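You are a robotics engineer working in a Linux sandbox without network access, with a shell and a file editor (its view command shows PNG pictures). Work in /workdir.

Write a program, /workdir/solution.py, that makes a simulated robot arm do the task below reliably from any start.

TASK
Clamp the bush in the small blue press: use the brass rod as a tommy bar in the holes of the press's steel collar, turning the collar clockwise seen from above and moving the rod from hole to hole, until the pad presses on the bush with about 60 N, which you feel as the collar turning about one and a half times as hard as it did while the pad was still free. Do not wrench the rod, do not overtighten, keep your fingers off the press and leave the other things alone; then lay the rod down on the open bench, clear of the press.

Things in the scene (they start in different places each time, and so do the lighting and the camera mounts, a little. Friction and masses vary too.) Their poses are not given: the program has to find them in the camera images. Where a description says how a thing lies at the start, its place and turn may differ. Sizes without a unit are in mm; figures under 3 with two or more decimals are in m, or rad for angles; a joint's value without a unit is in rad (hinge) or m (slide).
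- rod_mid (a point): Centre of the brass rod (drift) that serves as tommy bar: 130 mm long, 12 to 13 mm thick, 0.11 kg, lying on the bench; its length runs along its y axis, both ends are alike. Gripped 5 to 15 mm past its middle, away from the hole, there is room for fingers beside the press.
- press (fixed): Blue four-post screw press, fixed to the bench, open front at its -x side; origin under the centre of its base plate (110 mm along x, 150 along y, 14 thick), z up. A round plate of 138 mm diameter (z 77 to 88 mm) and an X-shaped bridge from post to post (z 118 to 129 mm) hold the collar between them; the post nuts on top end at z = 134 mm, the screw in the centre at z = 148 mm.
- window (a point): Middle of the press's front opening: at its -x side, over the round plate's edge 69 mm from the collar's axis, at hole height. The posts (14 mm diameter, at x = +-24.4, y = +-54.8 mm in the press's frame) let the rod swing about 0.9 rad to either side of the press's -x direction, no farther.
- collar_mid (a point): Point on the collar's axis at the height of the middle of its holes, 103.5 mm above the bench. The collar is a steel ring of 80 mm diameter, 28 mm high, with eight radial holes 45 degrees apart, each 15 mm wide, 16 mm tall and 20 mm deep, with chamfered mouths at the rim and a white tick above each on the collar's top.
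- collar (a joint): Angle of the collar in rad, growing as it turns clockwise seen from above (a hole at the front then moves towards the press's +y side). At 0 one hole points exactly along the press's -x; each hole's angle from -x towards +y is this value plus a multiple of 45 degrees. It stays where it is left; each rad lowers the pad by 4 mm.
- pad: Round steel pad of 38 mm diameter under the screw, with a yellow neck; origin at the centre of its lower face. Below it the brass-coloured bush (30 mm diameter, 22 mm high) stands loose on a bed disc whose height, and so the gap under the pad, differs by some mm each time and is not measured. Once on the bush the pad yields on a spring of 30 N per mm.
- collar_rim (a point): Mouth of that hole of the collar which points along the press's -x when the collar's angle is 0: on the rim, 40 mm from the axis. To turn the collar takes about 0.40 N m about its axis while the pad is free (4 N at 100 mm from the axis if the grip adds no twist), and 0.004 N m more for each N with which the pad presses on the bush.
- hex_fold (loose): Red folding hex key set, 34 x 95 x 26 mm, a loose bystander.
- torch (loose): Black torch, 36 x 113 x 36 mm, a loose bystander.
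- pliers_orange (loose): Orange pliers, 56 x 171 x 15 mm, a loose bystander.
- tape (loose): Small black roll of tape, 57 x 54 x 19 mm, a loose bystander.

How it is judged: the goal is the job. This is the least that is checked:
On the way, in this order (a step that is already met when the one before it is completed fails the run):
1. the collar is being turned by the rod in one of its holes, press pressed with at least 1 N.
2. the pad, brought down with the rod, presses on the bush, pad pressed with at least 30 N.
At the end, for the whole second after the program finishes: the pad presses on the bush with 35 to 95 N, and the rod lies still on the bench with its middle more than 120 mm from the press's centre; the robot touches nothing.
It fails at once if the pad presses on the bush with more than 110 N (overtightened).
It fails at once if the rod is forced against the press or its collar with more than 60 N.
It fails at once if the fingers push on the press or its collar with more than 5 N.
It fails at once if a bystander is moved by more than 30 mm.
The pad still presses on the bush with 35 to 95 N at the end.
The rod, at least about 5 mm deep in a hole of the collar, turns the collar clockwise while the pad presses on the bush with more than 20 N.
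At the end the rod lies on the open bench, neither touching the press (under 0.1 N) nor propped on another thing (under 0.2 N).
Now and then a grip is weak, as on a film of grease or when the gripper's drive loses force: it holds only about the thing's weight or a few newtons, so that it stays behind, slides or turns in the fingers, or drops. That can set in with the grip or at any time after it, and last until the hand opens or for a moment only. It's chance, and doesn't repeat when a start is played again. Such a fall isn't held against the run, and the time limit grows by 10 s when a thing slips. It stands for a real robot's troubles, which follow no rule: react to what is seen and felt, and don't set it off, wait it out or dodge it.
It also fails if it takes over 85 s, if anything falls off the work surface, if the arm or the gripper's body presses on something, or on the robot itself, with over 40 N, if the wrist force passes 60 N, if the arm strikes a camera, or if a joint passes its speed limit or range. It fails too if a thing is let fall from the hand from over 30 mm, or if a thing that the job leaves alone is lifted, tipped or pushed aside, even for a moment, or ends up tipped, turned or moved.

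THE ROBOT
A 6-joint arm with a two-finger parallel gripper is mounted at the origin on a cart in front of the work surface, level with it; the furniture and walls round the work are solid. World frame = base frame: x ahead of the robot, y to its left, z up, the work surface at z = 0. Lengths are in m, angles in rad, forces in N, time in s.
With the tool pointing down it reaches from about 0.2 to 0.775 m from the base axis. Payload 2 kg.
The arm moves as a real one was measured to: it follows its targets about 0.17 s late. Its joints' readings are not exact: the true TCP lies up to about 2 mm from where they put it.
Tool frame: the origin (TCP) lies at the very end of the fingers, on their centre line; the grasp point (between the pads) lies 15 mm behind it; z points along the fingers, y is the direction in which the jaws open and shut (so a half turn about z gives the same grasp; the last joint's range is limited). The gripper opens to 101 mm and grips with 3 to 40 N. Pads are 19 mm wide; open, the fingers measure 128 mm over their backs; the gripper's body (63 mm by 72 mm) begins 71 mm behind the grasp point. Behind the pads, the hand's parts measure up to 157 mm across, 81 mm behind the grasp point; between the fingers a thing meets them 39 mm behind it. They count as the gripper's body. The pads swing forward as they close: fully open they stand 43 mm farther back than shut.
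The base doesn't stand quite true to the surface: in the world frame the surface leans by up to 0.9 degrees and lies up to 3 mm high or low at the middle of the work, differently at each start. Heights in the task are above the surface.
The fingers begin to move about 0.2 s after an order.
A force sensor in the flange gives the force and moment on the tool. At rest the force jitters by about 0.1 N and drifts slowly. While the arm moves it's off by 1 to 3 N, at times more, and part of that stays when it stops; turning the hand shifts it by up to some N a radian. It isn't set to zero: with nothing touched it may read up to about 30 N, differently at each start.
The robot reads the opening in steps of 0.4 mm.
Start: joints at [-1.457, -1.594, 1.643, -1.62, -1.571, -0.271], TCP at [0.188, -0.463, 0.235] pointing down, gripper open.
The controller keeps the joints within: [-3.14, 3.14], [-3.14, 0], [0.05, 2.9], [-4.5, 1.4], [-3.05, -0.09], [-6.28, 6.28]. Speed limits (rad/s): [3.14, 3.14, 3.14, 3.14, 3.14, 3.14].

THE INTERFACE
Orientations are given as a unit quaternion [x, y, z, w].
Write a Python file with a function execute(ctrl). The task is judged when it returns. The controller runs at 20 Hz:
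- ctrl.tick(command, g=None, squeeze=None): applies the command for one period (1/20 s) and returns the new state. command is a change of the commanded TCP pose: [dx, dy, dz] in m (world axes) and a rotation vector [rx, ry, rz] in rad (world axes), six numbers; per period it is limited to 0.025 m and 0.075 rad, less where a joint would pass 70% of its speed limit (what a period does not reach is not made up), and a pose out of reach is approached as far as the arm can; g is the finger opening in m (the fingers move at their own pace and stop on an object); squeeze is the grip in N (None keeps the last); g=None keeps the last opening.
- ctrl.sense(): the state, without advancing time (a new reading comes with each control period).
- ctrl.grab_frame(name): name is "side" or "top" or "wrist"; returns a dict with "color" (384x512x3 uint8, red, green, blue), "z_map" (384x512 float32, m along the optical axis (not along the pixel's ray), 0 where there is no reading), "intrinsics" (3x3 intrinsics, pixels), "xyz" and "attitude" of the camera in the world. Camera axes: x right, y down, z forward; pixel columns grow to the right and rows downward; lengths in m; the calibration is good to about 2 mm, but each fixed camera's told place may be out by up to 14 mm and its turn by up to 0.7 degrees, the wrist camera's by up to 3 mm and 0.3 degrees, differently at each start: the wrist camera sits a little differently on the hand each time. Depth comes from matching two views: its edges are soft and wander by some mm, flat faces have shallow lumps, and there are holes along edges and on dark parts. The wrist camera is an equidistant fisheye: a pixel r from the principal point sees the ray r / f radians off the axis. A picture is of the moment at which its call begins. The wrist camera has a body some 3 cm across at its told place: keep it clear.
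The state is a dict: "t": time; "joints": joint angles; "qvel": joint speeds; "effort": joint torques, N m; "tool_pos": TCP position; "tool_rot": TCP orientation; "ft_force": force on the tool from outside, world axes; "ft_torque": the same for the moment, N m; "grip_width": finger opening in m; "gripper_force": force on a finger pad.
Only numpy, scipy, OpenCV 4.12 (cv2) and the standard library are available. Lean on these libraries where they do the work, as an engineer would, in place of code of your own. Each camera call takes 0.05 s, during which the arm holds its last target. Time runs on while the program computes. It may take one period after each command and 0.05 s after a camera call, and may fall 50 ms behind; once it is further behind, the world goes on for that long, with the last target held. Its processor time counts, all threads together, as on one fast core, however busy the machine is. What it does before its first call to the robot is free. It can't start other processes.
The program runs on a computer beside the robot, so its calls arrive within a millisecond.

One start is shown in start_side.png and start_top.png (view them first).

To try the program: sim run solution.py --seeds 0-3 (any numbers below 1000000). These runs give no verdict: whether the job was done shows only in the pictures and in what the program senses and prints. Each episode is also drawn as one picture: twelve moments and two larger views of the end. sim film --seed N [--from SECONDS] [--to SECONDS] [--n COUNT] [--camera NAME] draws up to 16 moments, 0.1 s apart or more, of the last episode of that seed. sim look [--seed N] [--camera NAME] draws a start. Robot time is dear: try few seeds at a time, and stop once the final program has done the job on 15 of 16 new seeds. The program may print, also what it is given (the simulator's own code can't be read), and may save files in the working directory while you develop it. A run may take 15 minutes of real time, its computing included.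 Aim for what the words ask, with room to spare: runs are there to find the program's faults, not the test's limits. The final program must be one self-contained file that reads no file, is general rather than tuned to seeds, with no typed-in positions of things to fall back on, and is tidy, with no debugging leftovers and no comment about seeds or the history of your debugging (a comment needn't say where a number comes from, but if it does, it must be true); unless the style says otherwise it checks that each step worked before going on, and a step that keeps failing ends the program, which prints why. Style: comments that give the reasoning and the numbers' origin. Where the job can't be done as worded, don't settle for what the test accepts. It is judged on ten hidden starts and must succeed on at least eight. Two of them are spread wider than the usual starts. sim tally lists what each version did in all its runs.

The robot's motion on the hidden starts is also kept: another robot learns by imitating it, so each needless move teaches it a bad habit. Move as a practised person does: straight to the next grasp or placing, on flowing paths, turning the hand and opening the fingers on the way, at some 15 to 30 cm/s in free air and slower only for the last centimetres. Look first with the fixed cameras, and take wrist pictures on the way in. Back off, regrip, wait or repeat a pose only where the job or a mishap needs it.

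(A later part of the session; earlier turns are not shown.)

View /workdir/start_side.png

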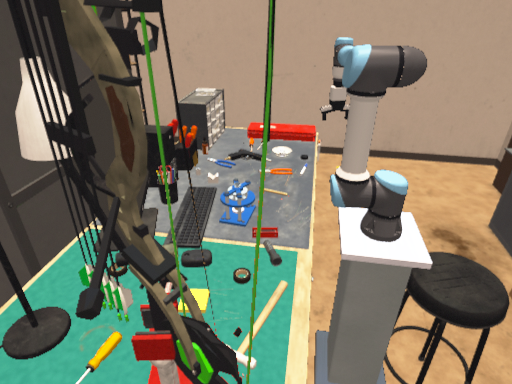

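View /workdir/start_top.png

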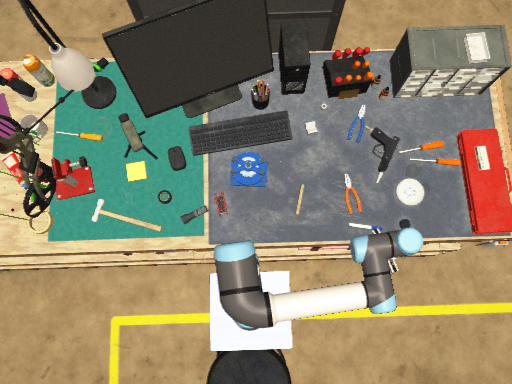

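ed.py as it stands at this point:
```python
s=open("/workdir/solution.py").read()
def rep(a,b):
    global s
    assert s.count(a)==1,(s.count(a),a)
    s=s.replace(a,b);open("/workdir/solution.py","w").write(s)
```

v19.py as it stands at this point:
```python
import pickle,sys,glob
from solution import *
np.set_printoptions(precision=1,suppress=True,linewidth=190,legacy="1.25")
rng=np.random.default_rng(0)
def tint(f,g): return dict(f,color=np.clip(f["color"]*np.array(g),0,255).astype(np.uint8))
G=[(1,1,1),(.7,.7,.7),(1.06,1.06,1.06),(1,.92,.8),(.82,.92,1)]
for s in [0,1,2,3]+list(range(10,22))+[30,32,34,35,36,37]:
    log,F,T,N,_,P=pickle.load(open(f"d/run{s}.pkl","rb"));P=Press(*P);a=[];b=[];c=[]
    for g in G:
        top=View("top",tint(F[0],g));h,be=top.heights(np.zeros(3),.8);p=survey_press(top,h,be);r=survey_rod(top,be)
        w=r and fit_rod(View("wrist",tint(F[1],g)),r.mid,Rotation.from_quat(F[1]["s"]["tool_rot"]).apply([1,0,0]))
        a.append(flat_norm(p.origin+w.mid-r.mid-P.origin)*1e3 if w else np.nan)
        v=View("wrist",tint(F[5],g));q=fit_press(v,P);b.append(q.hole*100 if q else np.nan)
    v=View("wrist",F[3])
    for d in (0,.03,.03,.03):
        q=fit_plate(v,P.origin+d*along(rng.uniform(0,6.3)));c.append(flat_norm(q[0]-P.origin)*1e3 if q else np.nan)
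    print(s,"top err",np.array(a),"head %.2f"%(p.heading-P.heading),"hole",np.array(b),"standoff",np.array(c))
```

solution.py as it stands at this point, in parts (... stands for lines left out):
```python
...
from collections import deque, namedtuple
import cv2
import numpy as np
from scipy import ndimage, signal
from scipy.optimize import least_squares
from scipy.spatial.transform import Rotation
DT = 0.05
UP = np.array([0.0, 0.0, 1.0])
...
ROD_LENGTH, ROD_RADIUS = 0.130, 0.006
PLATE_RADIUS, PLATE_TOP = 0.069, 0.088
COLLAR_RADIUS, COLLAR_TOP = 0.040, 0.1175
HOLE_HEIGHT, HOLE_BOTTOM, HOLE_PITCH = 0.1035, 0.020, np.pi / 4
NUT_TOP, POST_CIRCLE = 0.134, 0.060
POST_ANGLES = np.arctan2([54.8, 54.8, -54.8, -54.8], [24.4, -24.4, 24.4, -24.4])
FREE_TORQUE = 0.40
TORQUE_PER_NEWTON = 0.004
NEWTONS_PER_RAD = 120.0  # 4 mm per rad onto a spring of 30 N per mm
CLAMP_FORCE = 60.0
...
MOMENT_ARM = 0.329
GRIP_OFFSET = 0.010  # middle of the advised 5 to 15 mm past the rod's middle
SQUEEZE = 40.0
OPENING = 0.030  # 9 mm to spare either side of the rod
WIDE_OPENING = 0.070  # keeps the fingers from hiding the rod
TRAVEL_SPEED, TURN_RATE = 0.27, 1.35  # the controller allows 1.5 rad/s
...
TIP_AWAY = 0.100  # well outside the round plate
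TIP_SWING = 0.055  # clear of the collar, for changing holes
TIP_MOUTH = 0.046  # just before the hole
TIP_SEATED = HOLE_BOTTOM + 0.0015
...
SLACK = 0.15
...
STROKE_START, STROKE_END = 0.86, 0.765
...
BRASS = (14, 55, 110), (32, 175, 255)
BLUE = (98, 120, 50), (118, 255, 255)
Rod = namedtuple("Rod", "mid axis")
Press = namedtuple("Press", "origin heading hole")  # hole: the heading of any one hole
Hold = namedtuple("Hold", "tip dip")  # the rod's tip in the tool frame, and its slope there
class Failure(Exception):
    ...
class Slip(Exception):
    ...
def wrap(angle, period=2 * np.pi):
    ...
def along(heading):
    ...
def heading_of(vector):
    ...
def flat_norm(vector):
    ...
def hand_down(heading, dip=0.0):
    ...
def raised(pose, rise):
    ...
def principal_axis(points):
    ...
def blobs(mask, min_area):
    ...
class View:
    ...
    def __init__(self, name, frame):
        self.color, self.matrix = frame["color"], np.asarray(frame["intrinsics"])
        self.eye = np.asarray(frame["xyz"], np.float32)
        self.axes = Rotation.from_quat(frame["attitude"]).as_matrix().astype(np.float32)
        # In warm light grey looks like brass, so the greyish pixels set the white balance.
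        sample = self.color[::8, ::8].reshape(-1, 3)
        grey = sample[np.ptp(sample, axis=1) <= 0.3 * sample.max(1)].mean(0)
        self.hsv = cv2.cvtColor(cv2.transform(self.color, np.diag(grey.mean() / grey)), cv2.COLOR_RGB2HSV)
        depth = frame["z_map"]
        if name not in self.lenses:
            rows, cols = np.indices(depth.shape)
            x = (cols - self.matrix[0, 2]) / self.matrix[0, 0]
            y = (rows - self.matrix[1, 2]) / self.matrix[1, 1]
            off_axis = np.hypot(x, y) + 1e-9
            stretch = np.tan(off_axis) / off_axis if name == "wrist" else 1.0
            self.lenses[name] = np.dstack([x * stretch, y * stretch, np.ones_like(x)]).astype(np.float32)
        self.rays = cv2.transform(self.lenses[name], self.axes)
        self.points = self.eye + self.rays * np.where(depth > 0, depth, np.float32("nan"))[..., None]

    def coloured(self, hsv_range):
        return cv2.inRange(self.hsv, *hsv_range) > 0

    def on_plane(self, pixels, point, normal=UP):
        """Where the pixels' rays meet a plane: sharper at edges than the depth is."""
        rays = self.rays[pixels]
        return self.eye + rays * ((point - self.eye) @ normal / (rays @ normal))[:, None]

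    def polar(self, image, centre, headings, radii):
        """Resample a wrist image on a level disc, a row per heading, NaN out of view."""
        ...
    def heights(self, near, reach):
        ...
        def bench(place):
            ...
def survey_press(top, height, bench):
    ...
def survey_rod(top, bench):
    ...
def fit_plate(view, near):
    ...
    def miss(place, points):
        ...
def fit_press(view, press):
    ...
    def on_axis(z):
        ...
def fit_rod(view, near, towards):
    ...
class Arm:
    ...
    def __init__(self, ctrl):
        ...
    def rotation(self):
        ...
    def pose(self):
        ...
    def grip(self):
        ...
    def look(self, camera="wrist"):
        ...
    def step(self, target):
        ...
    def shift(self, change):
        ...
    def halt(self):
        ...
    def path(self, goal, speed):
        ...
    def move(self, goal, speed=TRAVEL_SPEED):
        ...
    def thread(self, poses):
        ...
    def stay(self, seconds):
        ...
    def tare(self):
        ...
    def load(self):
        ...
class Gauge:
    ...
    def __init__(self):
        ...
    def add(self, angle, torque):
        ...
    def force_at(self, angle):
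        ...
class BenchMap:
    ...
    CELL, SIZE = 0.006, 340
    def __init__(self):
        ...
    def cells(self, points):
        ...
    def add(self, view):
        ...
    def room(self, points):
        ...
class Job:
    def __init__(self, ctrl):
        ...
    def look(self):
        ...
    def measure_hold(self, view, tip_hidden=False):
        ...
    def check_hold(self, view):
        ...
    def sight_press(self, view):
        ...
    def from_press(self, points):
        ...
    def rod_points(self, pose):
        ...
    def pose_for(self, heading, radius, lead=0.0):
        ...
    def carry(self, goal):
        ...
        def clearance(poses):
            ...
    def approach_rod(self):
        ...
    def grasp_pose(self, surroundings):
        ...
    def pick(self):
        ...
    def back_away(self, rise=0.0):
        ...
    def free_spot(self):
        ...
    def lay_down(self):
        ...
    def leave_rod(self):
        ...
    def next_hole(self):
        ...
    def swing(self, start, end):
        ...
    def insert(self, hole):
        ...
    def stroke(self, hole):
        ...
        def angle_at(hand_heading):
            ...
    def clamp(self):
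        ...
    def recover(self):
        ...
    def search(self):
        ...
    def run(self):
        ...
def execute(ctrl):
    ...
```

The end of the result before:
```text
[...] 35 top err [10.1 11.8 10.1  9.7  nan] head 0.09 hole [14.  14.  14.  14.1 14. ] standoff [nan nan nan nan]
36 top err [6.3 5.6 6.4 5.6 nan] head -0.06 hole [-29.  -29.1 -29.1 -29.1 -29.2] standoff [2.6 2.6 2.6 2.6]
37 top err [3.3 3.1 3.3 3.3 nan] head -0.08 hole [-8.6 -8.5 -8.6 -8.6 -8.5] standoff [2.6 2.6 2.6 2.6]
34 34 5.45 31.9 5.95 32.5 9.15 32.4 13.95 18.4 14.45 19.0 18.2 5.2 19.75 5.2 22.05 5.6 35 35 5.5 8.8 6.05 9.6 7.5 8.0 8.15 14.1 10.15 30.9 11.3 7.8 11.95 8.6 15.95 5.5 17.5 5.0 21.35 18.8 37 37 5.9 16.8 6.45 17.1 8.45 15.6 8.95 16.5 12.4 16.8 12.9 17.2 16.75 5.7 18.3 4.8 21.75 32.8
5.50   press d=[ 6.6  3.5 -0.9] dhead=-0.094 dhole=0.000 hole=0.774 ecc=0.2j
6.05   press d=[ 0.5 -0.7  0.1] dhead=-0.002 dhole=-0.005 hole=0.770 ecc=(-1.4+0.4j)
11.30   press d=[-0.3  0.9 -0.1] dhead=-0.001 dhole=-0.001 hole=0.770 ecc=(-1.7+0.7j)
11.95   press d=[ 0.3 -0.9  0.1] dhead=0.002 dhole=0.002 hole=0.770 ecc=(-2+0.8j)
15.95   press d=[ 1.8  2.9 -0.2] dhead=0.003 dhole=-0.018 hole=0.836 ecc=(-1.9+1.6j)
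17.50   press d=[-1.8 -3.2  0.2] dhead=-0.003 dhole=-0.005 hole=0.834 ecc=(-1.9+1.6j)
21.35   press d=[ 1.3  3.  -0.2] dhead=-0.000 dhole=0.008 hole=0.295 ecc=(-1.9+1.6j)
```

```bash
cd /workdir; python3 - <<'E'
from ed import rep
rep('''        sample = self.color[::8, ::8].reshape(-1, 3)
        grey = sample[np.ptp(sample, axis=1) <= 0.3 * sample.max(1)].mean(0)
        self.hsv = cv2.cvtColor(cv2.transform(self.color, np.diag(grey.mean() / grey)), cv2.COLOR_RGB2HSV)
''','''        gain = np.ones(3)
        for tolerance in (0.5, 0.3, 0.3):
            sample = self.color[::8, ::8].reshape(-1, 3) * gain
            grey = sample[np.ptp(sample, axis=1) <= tolerance * sample.max(1)].mean(0)
            gain *= grey.mean() / grey
        self.hsv = cv2.cvtColor(cv2.transform(self.color, np.diag(gain)), cv2.COLOR_RGB2HSV)
''')
E
python3 v19.py | cut -c1-85; cat solution.py | sed -n 1,75p; sed -n '/^class Arm/,$p' solution.py | head -330
```

```text
0 top err [nan nan nan 1.5 nan] head -0.11 hole [29.2 29.2 29.2 29.2 29.2] standoff [
1 top err [nan nan nan 4.4 nan] head 0.04 hole [19.8 19.8 19.8 19.8 19.8] standoff [5
2 top err [nan nan nan 5.3 nan] head -0.10 hole [15.6 15.6 15.7 15.9 15.6] standoff [
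3 top err [nan nan nan 6.9 nan] head -0.03 hole [-24.9 -24.9 -24.8 -24.9 -25. ] stand
10 top err [nan nan nan  7. nan] head -0.08 hole [-31.7 -31.7 -31.7 -31.7 -31.7] stan
11 top err [nan nan nan  6. nan] head -0.01 hole [8.  8.  8.  8.  7.9] standoff [4.9 
12 top err [nan nan nan 2.9 nan] head -0.09 hole [-17.  -17.1 -17.1 -17.  -17.1] stan
13 top err [nan nan nan  7. nan] head -0.04 hole [-33.5 -33.5 -33.5 -33.4 -33.5] stan
14 top err [nan nan nan 6.6 nan] head 0.10 hole [29.4 29.4 29.4 29.5 29.4] standoff [
15 top err [nan nan nan nan nan] head -0.08 hole [25.8 25.8 25.8 25.9 25.8] standoff 
16 top err [nan nan nan 4.4 nan] head 0.04 hole [-37.4 -37.4 -37.4 -37.4 -37.4] stand
17 top err [nan nan nan 3.9 nan] head 0.08 hole [-37.3 -37.4 -37.4 -37.3 -37.4] stand
18 top err [nan nan nan 4.5 nan] head -0.00 hole [25.1 25.  25.1 25.  24.7] standoff 
19 top err [nan nan nan 6.1 nan] head -0.11 hole [21.6 21.6 21.6 21.6 21.6] standoff 
20 top err [nan nan nan 4.5 nan] head -0.08 hole [-38.9 -38.8 -38.9 -38.8 -39.2] stan
21 top err [nan nan nan nan nan] head 0.01 hole [-29.4 -29.4 -29.4 -29.4 -29.4] stand
30 top err [nan nan nan 5.9 nan] head -0.16 hole [-38.6 -38.6 -38.8 -38.6 -38.3] stan
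32 top err [nan nan nan nan nan] head -0.14 hole [35.5 35.5 35.5 35.8 35.5] standoff 
34 top err [nan nan nan 2.1 nan] head 0.01 hole [31.9 31.9 31.9 32.1 31.9] standoff [
35 top err [nan nan nan 10. nan] head 0.09 hole [14.  14.  14.  14.  14.1] standoff [
36 top err [nan nan nan nan nan] head -0.06 hole [-29.  -29.  -29.1 -29.1 -29. ] stan
37 top err [nan nan nan nan nan] head -0.08 hole [-8.6 -8.6 -8.6 -8.6 -8.6] standoff 
"""Clamp the bush in the screw press, using the brass rod as a tommy bar.

The hand points down and holds the rod along the tool's x axis, tip on the
camera's side, so one wrist picture shows both the tip and the collar and the
camera's mounting error cancels. A "heading" is the world yaw of a direction
that points into the press; turning the collar clockwise lowers a hole's
heading. Units are m, rad, N and s.
"""
from collections import deque, namedtuple

import cv2
import numpy as np
from scipy import ndimage, signal
from scipy.optimize import least_squares
from scipy.spatial.transform import Rotation

DT = 0.05
UP = np.array([0.0, 0.0, 1.0])

# Sizes and loads from the task description.
ROD_LENGTH, ROD_RADIUS = 0.130, 0.006
PLATE_RADIUS, PLATE_TOP = 0.069, 0.088
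COLLAR_RADIUS, COLLAR_TOP = 0.040, 0.1175
HOLE_HEIGHT, HOLE_BOTTOM, HOLE_PITCH = 0.1035, 0.020, np.pi / 4
NUT_TOP, POST_CIRCLE = 0.134, 0.060
POST_ANGLES = np.arctan2([54.8, 54.8, -54.8, -54.8], [24.4, -24.4, 24.4, -24.4])
FREE_TORQUE = 0.40
TORQUE_PER_NEWTON = 0.004
NEWTONS_PER_RAD = 120.0  # 4 mm per rad onto a spring of 30 N per mm
CLAMP_FORCE = 60.0

# The sensor's moments equal the wrist joints' torques, so they are taken about
# the height of those joints: by the arm's kinematics, this far above the rod.
MOMENT_ARM = 0.329

GRIP_OFFSET = 0.010  # middle of the advised 5 to 15 mm past the rod's middle
SQUEEZE = 40.0
OPENING = 0.030  # 9 mm to spare either side of the rod
WIDE_OPENING = 0.070  # keeps the fingers from hiding the rod
TRAVEL_SPEED, TURN_RATE = 0.27, 1.35  # the controller allows 1.5 rad/s

# Distance of the rod's tip from the collar's axis.
TIP_AWAY = 0.100  # well outside the round plate
TIP_SWING = 0.055  # clear of the collar, for changing holes
TIP_MOUTH = 0.046  # just before the hole
TIP_SEATED = HOLE_BOTTOM + 0.0015

# Under load the rod cocks in its hole and leads it by this much (measured on the ticks).
SLACK = 0.15
# A hole is worked between these angles either side of the front. They span a
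# quarter turn and keep the rod, cocked or not, 4 to 5 mm off the posts.
STROKE_START, STROKE_END = 0.86, 0.765

# HSV ranges, after white balance, that hold in the top and wrist pictures.
BRASS = (14, 55, 110), (32, 175, 255)
BLUE = (98, 120, 50), (118, 255, 255)

Rod = namedtuple("Rod", "mid axis")
Press = namedtuple("Press", "origin heading hole")  # hole: the heading of any one hole
Hold = namedtuple("Hold", "tip dip")  # the rod's tip in the tool frame, and its slope there


class Failure(Exception):
    """The job cannot go on; the message says why."""


class Slip(Exception):
    """The rod is no longer held as it should be and has to be gripped anew."""


def wrap(angle, period=2 * np.pi):
    return (angle + period / 2) % period - period / 2


def along(heading):
class Arm:
    """Drives the hand through poses [x, y, z, heading, dip] and reads its load."""

    def __init__(self, ctrl):
        self.ctrl, self.state = ctrl, ctrl.sense()
        self.target = self.sent = self.pose()
        # Commands are the running mean of the last 0.3 s of targets, which
        # ramps the speed and rounds the corners between successive moves.
        self.recent = deque([self.target] * 6, maxlen=6)
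        self.opening = None
        self.holding = self.touching = False
        self.firm = None  # opening and pad force of the settled grip
        self.history = []
        self.zero = None

    def rotation(self):
        return Rotation.from_quat(self.state["tool_rot"])

    def pose(self):
        ahead = self.rotation().apply([1.0, 0.0, 0.0])
        return np.r_[self.state["tool_pos"], heading_of(ahead), -np.arcsin(ahead[2])]

    def grip(self):
        return np.array([self.state["grip_width"], self.state["gripper_force"]])

    def look(self, camera="wrist"):
        self.state = self.ctrl.sense()
        return View(camera, self.ctrl.grab_frame(camera))

    def step(self, target):
        """One control period towards `target`."""
        self.target = np.array(target, float)
        self.recent.append(self.target)
        # What the controller clips is lost for good, so steps stay inside its limits,
        # also that of the last joint, which has to make up for the base's turn.
        change = np.mean(self.recent, 0) - self.sent
        travel, turning = np.linalg.norm(change[:3]), np.linalg.norm(change[3:])
        wrist = turning + flat_norm(change) / flat_norm(self.sent)
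        pose = self.sent + change / max(1.0, travel / 0.016, turning / 0.072, wrist / 0.104)
        turn = hand_down(*pose[3:]) * hand_down(*self.sent[3:]).inv()
        self.state = self.ctrl.tick(np.r_[pose[:3] - self.sent[:3], turn.as_rotvec()], self.opening, SQUEEZE)
        self.sent = pose
        hand = self.pose()
        unloaded = not self.touching and abs(hand[4]) < 0.01  # a tilted hand's weight loads the sensor
        self.history.append(np.r_[self.state["t"], hand[[0, 1, 3]], unloaded,
                                  self.state["ft_force"], self.state["ft_torque"]])
        if self.holding and self.state["grip_width"] < ROD_RADIUS:
            self.holding = False
            raise Slip("the rod has left the fingers")
        # Working the collar changes the grip by one 0.4 mm step and 2 N at most.
        if self.holding and self.firm is not None and np.any(np.abs(self.grip() - self.firm) > [0.001, 4.0]):
            raise Slip("the rod has moved in the fingers")

    def shift(self, change):
        """Offset the whole smoothed path at once, for reactions that must not lag."""
        self.target = self.target + change
        self.recent.extend([pose + change for pose in self.recent])

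    def halt(self):
        """Drop what is left of the path and stay where the hand really is."""
        self.target = self.pose()
        self.recent.extend([self.target] * self.recent.maxlen)

    def path(self, goal, speed):
        """Evenly spaced targets on the straight way to `goal`."""
        change = goal - self.target
        duration = max(np.linalg.norm(change[:3]) / speed, np.linalg.norm(change[3:]) / TURN_RATE)
        return np.linspace(self.target, goal, int(np.ceil(duration / DT)) + 1)[1:]

    def move(self, goal, speed=TRAVEL_SPEED):
        for pose in self.path(goal, speed):
            self.step(pose)

    def thread(self, poses):
        """Follow `poses` through a tight place in which nothing should be touched."""
        for pose in poses:
            self.step(pose)
            if flat_norm(self.load()[0]) > 4:
                raise Slip("the rod caught on the press")

    def stay(self, seconds):
        for _ in range(round(seconds / DT)):
            self.step(self.target)

    def tare(self):
        """Fit the force sensor's zero to all readings taken so far in free air.

        The zero follows a sine of the hand's heading, by enough to pass for
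        clamping. The hand's inertia is fitted too, so that it does not skew that.
        """
        history = np.array(self.history)
        time, place, heading, free = history[:, 0], history[:, 1:3], history[:, 3], history[:, 4] > 0
        acceleration = np.gradient(np.gradient(place, time, axis=0), time, axis=0)
        terms = np.c_[np.ones_like(time), np.cos(heading), np.sin(heading), acceleration][free]
        readings = history[free, 5:]
        fit = np.linalg.solve(terms.T @ terms + np.diag([0, 0.01, 0.01, 0.01, 0.01]), terms.T @ readings)
        fit[0] += (readings - terms @ fit)[-8:].mean(0)
        self.zero = fit[:3]

    def load(self):
        """Force on the rod in world axes, and its twist about the hand's upright axis.

        The level force is taken from the tilting moments, which on their long
        arm are ten times quieter than the force channels.
        """
        heading = self.pose()[3]
        load = np.r_[self.state["ft_force"], self.state["ft_torque"]]
        load -= np.array([1.0, np.cos(heading), np.sin(heading)]) @ self.zero
        return np.array([-load[4] / MOMENT_ARM, load[3] / MOMENT_ARM, load[2]]), load[5]


class Gauge:
    """Infers the pad's force from the torque felt against the collar's angle."""

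    def __init__(self):
        self.samples = []

    def add(self, angle, torque):
        """Keep a reading if the collar is moving: at rest the torque says nothing."""
        if not self.samples or abs(angle - self.samples[-1][0]) > 0.012:
            self.samples.append((angle, torque))

    def force_at(self, angle):
        """The pad's force with the collar at `angle`, or 0 while no contact is felt."""
        if len(self.samples) < 16:
            return 0.0
        angles, torques = np.transpose(self.samples)
        # Clamping takes half a radian, so the pad was free on what lies farther back.
        free = np.median(torques[:max(8, np.sum(angles < angles[-1] - 0.7))][-40:])
        forces = (torques[-8:] - free) / TORQUE_PER_NEWTON
        if np.median(forces) < 10:
            return 0.0
        return np.median(forces + NEWTONS_PER_RAD * (angle - angles[-8:]))


class BenchMap:
    """Where the wrist camera has seen bare bench."""

    CELL, SIZE = 0.006, 340

    def __init__(self):
        self.bare = np.zeros((self.SIZE, self.SIZE), np.uint8)

    def cells(self, points):
        index = np.clip(np.round(points[..., :2] / self.CELL).astype(int) + self.SIZE // 2, 0, self.SIZE - 1)
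        return index[..., 0], index[..., 1]

    def add(self, view):
        height, _ = view.heights(view.eye, 0.3)
        self.bare[self.cells(view.points[::2, ::2][np.abs(height[::2, ::2]) < 0.003])] = 1

    def room(self, points):
        """Distance from each point to the nearest place not known to be bare."""
        return self.CELL * cv2.distanceTransform(self.bare, cv2.DIST_L2, 3)[self.cells(points)]


# ---------------------------------------------------------------- the job

class Job:
    def __init__(self, ctrl):
        self.arm = Arm(ctrl)
        self.parked = self.arm.target
        top = self.arm.look("top")
        height, self.top_bench = top.heights(np.zeros(3), 0.8)
        self.press = survey_press(top, height, self.top_bench)
        self.top_rod = survey_rod(top, self.top_bench)
        self.rod = self.top_rod  # where it was last known to lie
        self.first_rod = self.bench = self.hold = None
        self.top_error = np.zeros(3)
        self.sightings = []  # (hand's heading, where the axis then seemed to be)
        self.axis, self.eccentricity = 0j, 0j
        self.gauge, self.bench_map = Gauge(), BenchMap()
        self.aim = CLAMP_FORCE + 2  # the hand turns back just short of its target
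        self.clamped = False

    # ------------------------------------------------------------ looking

    def look(self):
        view = self.arm.look()
        self.bench_map.add(view)
        _, self.bench = view.heights(view.eye, 0.3)
        return view

    def measure_hold(self, view, tip_hidden=False):
        """How the rod sits in the hand, from its tip or else from its rear end."""
        hand, to_tool = self.arm.pose(), self.arm.rotation().inv()
        end = -1 if tip_hidden else 1
        rod = fit_rod(view, hand[:3], end * (along(hand[3]) - 0.5 * UP))
        if rod is None:
            return None
        mid, axis = to_tool.apply([rod.mid - hand[:3], end * rod.axis])
        if np.linalg.norm(np.cross(mid, axis)) > 0.015:
            return None  # it does not pass between the pads
        return Hold(mid + ROD_LENGTH / 2 * axis, np.arctan2(axis[2], axis[0]))

    def check_hold(self, view):
        """Allow for a small shift of the rod in the fingers; a large one needs a new grip."""
        hold = self.measure_hold(view)
        if hold is None:
            raise Slip("the rod is not seen in the fingers")
        self.hold = hold
        if abs(hold.dip) > 0.06 or abs(hold.tip[0] - ROD_LENGTH / 2 - GRIP_OFFSET) > 0.008:
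            raise Slip("the rod sits askew in the fingers")

    def sight_press(self, view):
        """Update the press and the collar's angle from a wrist picture."""
        seen = fit_press(view, self.press)
        for _ in range(3):
            if seen is None:
                self.arm.stay(0.2)
                seen = fit_press(self.look(), self.press)
        if seen is None:
            raise Failure("the collar's holes cannot be made out")
        if self.press.hole is not None:
            seen = seen._replace(hole=self.press.hole + wrap(seen.hole - self.press.hole, HOLE_PITCH))
        self.press = seen
        self.sightings.append((self.arm.pose()[3], complex(*seen.origin[:2])))

        # The camera's mounting error turns with the hand, so the axis seems to
        # circle its true place. Until sightings from different headings show
        # that circle, the rod's apparent sideways offset in the jaws hints at it.
        headings, places = np.transpose(self.sightings)
        trust = 0.2  # 0.4 mm of scatter in a sighting against 2 mm of doubt in the hint
        terms = np.r_[np.c_[np.ones(len(places)), np.exp(1j * headings)], [[0, trust]]]
        values = np.r_[places, -1j * trust * self.hold.tip[1]]
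        self.axis, self.eccentricity = np.linalg.lstsq(terms, values, rcond=None)[0]

    # ------------------------------------------------------------ geometry

    def from_press(self, points):
        return flat_norm(points - self.press.origin)

    def rod_points(self, pose):
        """Points along the held rod, tip first, with the hand at `pose`."""
        axis = np.array([np.cos(self.hold.dip), 0.0, np.sin(self.hold.dip)])
        return pose[:3] + hand_down(*pose[3:]).apply(self.hold.tip - np.outer(np.linspace(0, ROD_LENGTH, 5), axis))

    def pose_for(self, heading, radius, lead=0.0):
        """Upright hand pose that puts the rod's tip at hole height, `radius` from the axis.

        `lead` cocks the rod clockwise about a point just inside the hole's mouth.
        """
        pivot, cocked = COLLAR_RADIUS - 0.006, heading - lead
        centre = self.press.origin + HOLE_HEIGHT * UP
        if self.sightings:
            drift = self.eccentricity * (np.exp(1j * cocked) - np.exp(1j * self.sightings[-1][0]))
            centre = centre + [drift.real, drift.imag, 0.0]
        tip = centre - pivot * along(heading) + (pivot - radius) * along(cocked)
        return np.r_[tip - hand_down(cocked).apply(self.hold.tip), cocked, 0.0]

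    def carry(self, goal):
        """Take the rod to `goal`, bowing the way outwards only as far as the press demands."""
        def clearance(poses):
            return min(self.from_press(self.rod_points(pose)).min() for pose in poses)

        start = self.arm.target
        via = (start + goal) / 2
        wanted = min(PLATE_RADIUS + 0.025, clearance([start, goal]) - 0.002)
        outwards = along(heading_of(via[:3] - self.press.origin))
        for _ in range(10):
            if clearance(np.r_[np.linspace(start, via, 6), np.linspace(via, goal, 6)]) >= wanted:
                break
            via[:3] += 0.015 * outwards
        self.arm.move(via)
        self.arm.move(goal)

    # ------------------------------------------------------------ picking and placing

    def approach_rod(self):
        """Come down towards the rod and find it exactly on the way.

        Returns the points around it that the fingers have to miss.
        """
        arm, guess = self.arm, self.rod
        beside_press = self.from_press(guess.mid) < 0.15
        astride = np.linalg.norm(arm.target[:3] - guess.mid) < 0.06  # it has just been set down
        if astride:
            heading = arm.target[3]
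        else:
            # Of the two ends, the one that costs the least turning becomes the tip.
            handy = (arm.target[3] + self.press.heading + STROKE_START / 2) / 2
            if beside_press:
                handy = heading_of(self.press.origin - guess.mid)
            heading = handy + wrap(heading_of(guess.axis) - handy, np.pi)
            over = np.r_[guess.mid - 0.025 * along(heading), heading, 0.0]
            if beside_press:
                over[2] = max(over[2], 0.05)
            arm.opening = WIDE_OPENING
            arm.move(raised(over, 0.13))
            arm.touching = False
            arm.move(raised(over, 0.08), 0.16)
        for _ in range(3):
            view = self.look()
            rod = fit_rod(view, guess.mid, along(heading) * (-1 if beside_press else 1))
            if rod is not None:
                break
            arm.stay(0.2)
        else:
            raise Slip("the rod is not where it was seen")
        self.rod = rod = Rod(rod.mid, rod.axis * np.sign(rod.axis @ along(heading)))
        if self.first_rod is None:
            # The top camera is out by nearly the same at the press as at the rod.
            self.first_rod = rod
            self.top_error = np.clip(rod.mid - (self.top_rod or rod).mid, -0.04, 0.04)
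            origin = self.press.origin + self.top_error
            self.press = self.press._replace(origin=np.r_[origin[:2], self.bench(origin)])
        below_hand = view.points[..., 2] < arm.pose()[2] - 0.005
        return view.points[below_hand & (flat_norm(view.points - rod.mid) < 0.08)]

    def grasp_pose(self, surroundings):
        """The usual grip, or the nearest along the rod at which the hand has room."""
        mid, axis = self.rod
        # The hand leans back to match a rod left hanging in a hole. Lower
        # down it stays upright, which keeps the camera above the press.
        dip = np.clip(-np.arcsin(axis[2]), -0.5, 0.0) if mid[2] - self.bench(mid) > 0.07 else 0.0
        heading = self.arm.target[3] + wrap(heading_of(axis) - self.arm.target[3])
        choices = []
        for offset in np.arange(-0.03, 0.056, 0.005):
            place = mid - offset * axis - 0.005 * UP
            floor = self.bench(place) + 0.001 + 0.010 * abs(np.sin(dip))  # tilting lowers a pad's corner
            place[2] = max(place[2], floor)
            # High up only the fingers pass the round plate; low down the gripper's body does too.
            sideways = abs(np.sin(heading - heading_of(self.press.origin - place)))
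            needed = 0.02 if place[2] - floor > 0.06 else 0.045
            if self.from_press(place) > PLATE_RADIUS + needed + 0.02 * sideways:
                x, y, below = hand_down(heading).inv().as_matrix() @ (surroundings - place).T
                in_the_way = np.sum((np.abs(x) < 0.013) & (np.abs(np.abs(y) - 0.022) < 0.010) & (below < -0.006))
                choices.append((in_the_way // 20, abs(offset - GRIP_OFFSET), *place))
        if not choices:
            raise Failure("the rod lies too close to the press to be gripped")
```

```bash
cd /workdir; python3 - <<'E'
import ed
from ed import rep
def between(a,b): s=ed.s;i=s.index(a);return s[i:s.index(b,i)]
rep(between("        # In warm light",'        depth = frame'),"")
rep('''np.float32("nan"))[..., None]
''','''np.float32("nan"))[..., None]

        # In warm light grey looks like brass, so the greyish things on the bench set the white balance.
        on_bench = self.color[::8, ::8][self.points[::8, ::8, 2] > -0.04]
        gain = np.ones(3)
        for tolerance in (0.35, 0.25, 0.15):
            sample = on_bench * gain
            grey = sample[np.ptp(sample, axis=1) < tolerance * sample.max(1)]
            if len(grey) > 50:
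                gain *= grey.mean() / grey.mean(0)
        self.hsv = cv2.cvtColor(cv2.transform(self.color, np.diag(gain)), cv2.COLOR_RGB2HSV)
''')
rep('''        self.target = self.sent = self.pose()
''','''        self.sent = np.zeros(5)
        self.target = self.sent = self.pose()
''')
rep('''        return np.r_[self.state["tool_pos"], heading_of(ahead), -np.arcsin(ahead[2])]''','''        heading = self.sent[3] + wrap(heading_of(ahead) - self.sent[3])
        return np.r_[self.state["tool_pos"], heading, -np.arcsin(ahead[2])]''')
rep("# Sizes and loads from the task description.","# Sizes and loads given in, or worked out from, the task description.")
rep("# Working the collar changes the grip by one 0.4 mm step and 2 N at most.","# Working the collar changes the grip by only about one 0.4 mm step and 2 N.")
E
python3 v19.py | cut -c1-110; sed -n '/    def pick/,$p' solution.py
```

```text
0 top err [1.5 1.3 1.6 1.6 1.5] head -0.11 hole [29.2 29.2 29.2 29.2 29.3] standoff [4.7 4.7 4.7 4.7]
1 top err [4.2 5.4 4.2 4.3 4.2] head 0.04 hole [19.7 19.8 19.8 19.8 19.8] standoff [5.4 5.4 5.4 5.4]
2 top err [5.4 6.2 5.4 5.3 5.4] head -0.10 hole [15.8 15.8 15.9 16.  15.8] standoff [4.5 4.5 4.5 4.5]
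3 top err [7.9 9.3 7.9 7.9 8.2] head -0.03 hole [-24.9 -24.9 -24.8 -24.8 -24.9] standoff [3. 3. 3. 3.]
10 top err [8.7 4.2 8.7 8.5 8.7] head -0.08 hole [-31.7 -31.7 -31.7 -31.7 -31.7] standoff [5.3 5.3 5.3 5.3]
11 top err [6.9 6.7 6.9 6.9 6.9] head -0.01 hole [8.1 8.1 8.1 8.1 8. ] standoff [4.8 4.8 4.8 4.9]
12 top err [2.1 0.9 2.1 1.5 1.5] head -0.09 hole [-16.9 -16.9 -17.  -17.  -17. ] standoff [2.5 2.5 2.5 2.5]
13 top err [6.8 7.5 6.8 6.8 6.8] head -0.04 hole [-33.4 -33.4 -33.4 -33.4 -33.4] standoff [2.5 2.5 2.5 2.5]
14 top err [7.3 8.5 6.9 7.3 6.9] head 0.10 hole [29.4 29.4 29.4 29.4 29.4] standoff [3.8 3.8 3.8 3.8]
15 top err [3.1 8.6 3.1 3.1 3.1] head -0.08 hole [26.1 26.2 26.1 26.2 26.1] standoff [6.9 6.9 6.9 6.9]
16 top err [3.4 3.9 3.9 3.5 3.4] head 0.04 hole [-37.4 -37.4 -37.4 -37.4 -37.4] standoff [4.4 4.4 4.4 4.4]
17 top err [4.2 3.4 3.9 4.2 4.2] head 0.08 hole [-37.4 -37.4 -37.4 -37.3 -37.3] standoff [1.5 1.5 1.5 1.5]
18 top err [4.8 5.2 4.4 4.3 4.6] head -0.00 hole [25.1 25.  25.  25.  25. ] standoff [3.9 3.9 3.9 3.9]
19 top err [6.  6.7 6.  6.  6. ] head -0.11 hole [21.6 21.6 21.6 21.6 21.6] standoff [4.7 4.7 4.7 4.7]
20 top err [4.4 3.3 3.4 4.5 4.5] head -0.08 hole [-38.7 -38.8 -38.8 -38.7 -38.9] standoff [4.1 4.1 4.1 4.1]
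21 top err [5.2 5.7 5.2 5.2 5.2] head 0.01 hole [-29.4 -29.4 -29.3 -29.3 -29.3] standoff [3. 3. 3. 3.]
30 top err [5.7 6.2 5.8 6.4 6.3] head -0.16 hole [-38.5 -38.6 -38.8 -38.6 -38.4] standoff [4.2 4.2 4.2 4.2]
32 top err [2.3 2.5 2.3 2.7 2.3] head -0.14 hole [35.8 35.9 35.8 35.9 35.9] standoff [3.6 3.6 3.6 3.6]
34 top err [4.2 3.  4.2 4.2 4.2] head 0.01 hole [32.2 32.1 32.1 32.1 32.2] standoff [2.4 nan 2.4 2.4]
35 top err [10.2 11.8 10.2 10.2 10.7] head 0.09 hole [14.  14.  14.  14.1 14.1] standoff [nan nan nan nan]
36 top err [5.5 5.8 5.6 5.5 5.4] head -0.06 hole [-29. -29. -29. -29. -29.] standoff [2.5 2.5 2.5 2.5]
37 top err [3.3 3.1 3.3 3.3 3.3] head -0.08 hole [-8.6 -8.5 -8.6 -8.6 -8.6] standoff [2.6 2.6 2.6 2.6]
    def pick(self):
        arm = self.arm
        grasp = self.grasp_pose(self.approach_rod())
        arm.opening = OPENING
        # Fingers that already stand either side of the rod need not go over it.
        way = grasp - arm.target
        if way[2] < -0.028 or abs(way[3]) > 0.15 or abs(np.cross(along(grasp[3]), way[:3])[2]) > 0.006:
            arm.move(raised(arm.target, max(0.0, way[2] + 0.028)), 0.16)
            arm.move(raised(grasp, 0.028), 0.16)
        arm.tare()
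        arm.touching = True
        arm.move(grasp, 0.07)
        arm.stay(0.1)
        # The pads swing down as they close: give way if they reach the bench.
        for arm.opening in np.r_[np.linspace(OPENING - 0.004, 2 * ROD_RADIUS, 6), np.zeros(7)]:
            if arm.load()[0][2] > 4 and arm.state["gripper_force"] < 5:
                arm.shift(raised(np.zeros(5), 0.0004))
            arm.step(arm.target)
        if not 0.008 < arm.state["grip_width"] < 0.016:
            raise Slip("the fingers did not close on the rod")
        arm.holding, arm.firm = True, None

        mid, axis = self.rod
        tip = mid + ROD_LENGTH / 2 * axis
        self.hold = Hold(hand_down(*grasp[3:]).inv().apply(tip - grasp[:3]), -np.arcsin(axis[2]) - grasp[4])
        if self.from_press(tip) < TIP_MOUTH and tip[2] > self.press.origin[2] + PLATE_TOP:
            arm.move(arm.target - np.r_[0.025 * axis, 0.0, 0.0], 0.04)  # it was left in a hole
        self.back_away(rise=0.006)
        arm.move(np.r_[arm.target[:2], max(arm.target[2], self.bench(grasp) + 0.075), arm.target[3], 0.0], 0.2)
        arm.touching = False
        self.check_hold(self.look())
        arm.firm = arm.grip()
        if arm.firm[1] < SQUEEZE / 2:
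            raise Slip("the grip is weak")

    def back_away(self, rise=0.0):
        """Move straight away from the press until the whole rod is outside it."""
        arm = self.arm
        missing = PLATE_RADIUS + 0.02 - self.from_press(self.rod_points(arm.target)).min()
        if missing > 0:
            outwards = along(heading_of(arm.target[:3] - self.press.origin))
            arm.move(raised(arm.target, rise), 0.06)
            arm.move(arm.target + np.r_[missing * outwards, 0.0, 0.0], 0.12)

    def free_spot(self):
        """The nearest place with room for the rod and fingers, or else where it first lay."""
        hand = self.arm.target
        shifts = np.mgrid[-0.2:0.201:0.01, -0.2:0.201:0.01, 0:1].reshape(3, -1).T
        spots = hand[:3] + shifts[np.argsort(flat_norm(shifts))]
        points = spots[:, None] + np.outer(np.linspace(-0.5, 0.5, 7) * ROD_LENGTH, along(hand[3]))
        good = (self.bench_map.room(points).min(1) > 0.045) & (flat_norm(spots) > 0.28)
        good &= (self.from_press(spots) > 0.165) & (self.from_press(points).min(1) > TIP_AWAY)
        if good.any():
            return spots[good.argmax()], hand[3]
        return self.first_rod.mid, hand[3] + wrap(heading_of(self.first_rod.axis) - hand[3], np.pi)

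    def lay_down(self):
        arm, hold = self.arm, self.hold
        self.back_away()
        spot, heading = self.free_spot()
        mid = np.r_[spot[:2], self.bench(spot) + ROD_RADIUS]
        # A rod that hangs askew lands on its low end and is tipped flat about that.
        ahead = np.hypot(hold.tip[0], hold.tip[2] + 0.003)
        grip = hold.tip - ahead * np.array([np.cos(hold.dip), 0.0, np.sin(hold.dip)])
        grip[2] = np.clip(grip[2], -0.0055, 0.0)
        flat = np.r_[mid + (ROD_LENGTH / 2 - ahead) * along(heading) - hand_down(heading).apply(grip), heading, 0.0]
        low_end = ahead if hold.dip > 0 else ahead - ROD_LENGTH
        landing = [flat + low_end * np.r_[(1 - np.cos(dip)) * along(heading) + np.sin(dip) * UP, 0.0, 0.0]
                   for dip in np.linspace(hold.dip, 0.0, 2 + int(abs(hold.dip) / 0.25))]
        self.carry(raised(landing[0], 0.065))
        arm.tare()
        arm.touching = True
        arm.move(raised(landing[0], 0.012), 0.16)
        arm.firm = None
        for pose in landing:
            arm.move(raised(pose, 0.003), 0.06)
        for pose in arm.path(raised(flat, -0.008), 0.01):
            arm.step(pose)
            if arm.load()[0][2] > 3 or arm.state["tool_pos"][2] < flat[2] + 0.0018:
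                break
        arm.halt()
        arm.holding, arm.opening = False, OPENING
        self.rod = Rod(mid, along(heading))
        for _ in range(20):
            arm.step(arm.target)
            if arm.state["grip_width"] > 0.016:
                return
        raise Failure("the fingers do not open")

    def leave_rod(self):
        """Lift the empty hand and see whether the rod lies flat, well away from the press."""
        arm = self.arm
        arm.move(raised(arm.target, max(0.0, 0.08 - arm.target[2])), 0.2)
        arm.stay(0.3)
        self.rod = fit_rod(self.look(), self.rod.mid, self.rod.axis)
        if self.rod is None:
            self.search()
        ends = self.rod.mid + np.outer([-0.5, 0.5], ROD_LENGTH * self.rod.axis)
        return (np.all(ends[:, 2] - self.bench(ends) < ROD_RADIUS + 0.004)
                and self.from_press(self.rod.mid) > 0.135 and self.from_press(ends).min() > 0.095)

    # ------------------------------------------------------------ working the press

    def next_hole(self):
        """Heading of the hole that gives the longest stroke."""
        limit = self.press.heading + STROKE_START
        return limit - (limit - self.press.hole) % HOLE_PITCH

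    def swing(self, start, end):
        """Take the tip round the collar from one heading to another."""
        headings = np.linspace(start, end, int(abs(end - start) / (TURN_RATE * DT)) + 2)[1:]
        self.arm.thread(self.pose_for(heading, TIP_SWING) for heading in headings)

    def insert(self, hole):
        """Slide the rod into the hole near heading `hole`; returns the exact heading."""
        arm = self.arm
        for _ in range(3):
            arm.move(self.pose_for(hole, TIP_MOUTH), 0.032)
            view = self.look()
            self.check_hold(view)
            self.sight_press(view)
            hole += wrap(self.press.hole - hole, HOLE_PITCH)
            arm.tare()
            arm.touching = True
            arm.step(self.pose_for(hole, TIP_MOUTH - 0.0015))
            seated = self.pose_for(hole, TIP_SEATED)
            for pose in [*arm.path(seated, 0.035), seated, seated]:
                arm.step(pose)
                if flat_norm(arm.load()[0]) > 8:
                    break
            else:
                return hole
            arm.halt()
            if flat_norm(arm.target - seated) < 0.004:
                return hole
            arm.move(self.pose_for(hole, TIP_SWING), 0.06)
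            arm.stay(0.2)
            arm.touching = False
        raise Slip("the rod does not enter the hole")

    def stroke(self, hole):
        """Turn the collar until the rod nears the far post or the bush is clamped, then draw out."""
        arm = self.arm
        first = -self.press.hole  # the collar's angle, up to a constant
        last_heading = self.press.heading - STROKE_END - SLACK
        heading, radius, lead, resting = hole, TIP_SEATED, 0.0, 0

        def angle_at(hand_heading):
            return first + max(0.0, hole - SLACK - hand_heading)

        for tick in range(200):
            force, twist = arm.load()
            hand = arm.pose()
            torque = twist + np.cross(hand[:3] - [self.axis.real, self.axis.imag, 0.0], force)[2]
            angle = angle_at(hand[3])
            self.press = self.press._replace(hole=-angle)
            if np.linalg.norm(force) > 25 or torque > FREE_TORQUE + 120 * TORQUE_PER_NEWTON:
                raise Slip("the rod jammed")
            if angle > first + 0.05:
                self.gauge.add(angle, torque)

            # The hand lags its target, so the force is judged at the target.
            coming = self.gauge.force_at(angle_at(arm.target[3]))
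            to_go = min(arm.target[3] - last_heading, (self.aim - coming) / NEWTONS_PER_RAD)
            resting = resting + 1 if to_go < 0.02 else 0
            if resting > 5:
                break
            heading -= np.clip(to_go, 0.0, (0.35 if coming else 0.7) * DT)

            # The rod is cocked until the fingers' twist is 0.7 of the torque.
            # More twist would prise them open; less would wedge the rod hard
            # between the hole's two walls. Lengthwise the hand gives way.
            if tick < 4:
                lead += 0.018
            elif not resting:
                lead = np.clip(lead - 0.02 * (twist + 0.7 * torque), -0.1, 0.3)
            radius = np.clip(radius - 1.2e-5 * force @ along(hand[3]), TIP_SEATED - 0.004, TIP_SEATED + 0.005)
            arm.step(self.pose_for(heading, radius, lead))

        # Ease off by the rod's play in the hole and straighten it while drawing out.
        play = 0.045
        arm.move(self.pose_for(heading + play, radius + 0.006, lead + play - 0.7 * SLACK), 0.06)
        arm.move(self.pose_for(heading + play, TIP_SWING, lead + play - SLACK), 0.08)
        view = self.look()
        self.sight_press(view)
        arm.touching = False
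        self.clamped = self.gauge.force_at(-self.press.hole) > 0.8 * CLAMP_FORCE
        if coming > CLAMP_FORCE - 2 and not self.clamped:
            self.aim = min(self.aim + 8, 80)  # the ticks show that the collar fell short
        hold = self.measure_hold(view, tip_hidden=True)
        if hold is not None and hold.tip[0] > self.hold.tip[0] + 0.005:
            raise Slip("the rod is staying behind in the hole")
        return hole + first + self.press.hole

    def clamp(self):
        arm = self.arm
        # The first hole lies in this half of the opening, so the rod enters there.
        heading = self.press.heading + STROKE_START / 2
        self.carry(self.pose_for(heading, TIP_AWAY + 0.015))
        view = self.look()
        self.check_hold(view)
        # Seen at a slant the plate is placed only roughly, but that exposes a gross error.
        plate = None if self.sightings else fit_plate(view, self.press.origin)
        if plate is not None and self.from_press(plate[0]) > 0.012:
            self.press = self.press._replace(origin=plate[0] - PLATE_TOP * UP)
            arm.move(self.pose_for(heading, TIP_AWAY))
        arm.tare()
        arm.thread(arm.path(self.pose_for(heading, TIP_SWING + 0.010), 0.15))
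        arm.thread(arm.path(self.pose_for(heading, TIP_SWING), 0.035))
        view = self.look()
        self.check_hold(view)
        self.sight_press(view)
        for _ in range(10):
            hole = self.next_hole()
            self.swing(heading, hole)
            heading = self.stroke(self.insert(hole))
            if self.clamped:
                return
        raise Failure("the collar does not get any harder to turn")

    # ------------------------------------------------------------ mishaps

    def recover(self):
        """Set a badly held rod down, or find a lost one."""
        arm = self.arm
        arm.halt()
        arm.touching, arm.firm = True, None
        try:
            if arm.holding:
                if self.from_press(self.rod_points(arm.target)[0]) < TIP_MOUTH:
                    del self.gauge.samples[-3:]
                    arm.move(arm.target - np.r_[0.03 * along(arm.target[3]), 0.0, 0.0], 0.05)
                self.back_away()
                arm.stay(0.3)
                self.hold = self.measure_hold(self.look()) or self.hold
                self.lay_down()
                return
        except Slip:
            arm.halt()
        self.search()

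    def search(self):
        """Look for the rod under the hand, then with the top camera, at last with the arm aside."""
        arm = self.arm
        hand = arm.target
        arm.opening = OPENING
        arm.move(raised(hand, 0.03), 0.15)
        arm.opening = WIDE_OPENING
        arm.move(np.r_[hand[:2] - 0.03 * along(hand[3])[:2], 0.19, hand[3], 0.0], 0.2)
        arm.stay(0.3)
        self.rod = fit_rod(self.look(), hand[:3], along(hand[3]) * (-1 if self.from_press(hand[:3]) < 0.17 else 1))
        for place in (arm.target, self.parked):
            if self.rod is None:
                arm.move(place)
                rod = survey_rod(arm.look("top"), self.top_bench)
                if rod is not None:
                    self.rod = Rod(rod.mid + self.top_error, rod.axis)
        if self.rod is None:
            raise Failure("the rod cannot be found")

    def run(self):
        if self.rod is None:
            # Under the arm or on bare wood, the rod shows only to the wrist camera.
            between = (self.arm.target[:3] + self.press.origin) / 2
            self.arm.move(np.r_[between[:2], self.arm.target[2], self.press.heading, 0.0])
            self.search()
        for _ in range(6):
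            try:
                self.pick()
                if not self.clamped:
                    self.clamp()
                self.lay_down()
            except Slip as slip:
                print(f"{self.arm.state['t']:.1f} s: {slip}")
                self.recover()
            if self.clamped and self.leave_rod():
                print(f"done: the bush is clamped with about {self.gauge.force_at(-self.press.hole):.0f} N")
                return
        raise Failure("the rod could not be kept in hand")


def execute(ctrl):
    try:
        Job(ctrl).run()
    except Failure as failure:
        print("stopped:", failure)
```

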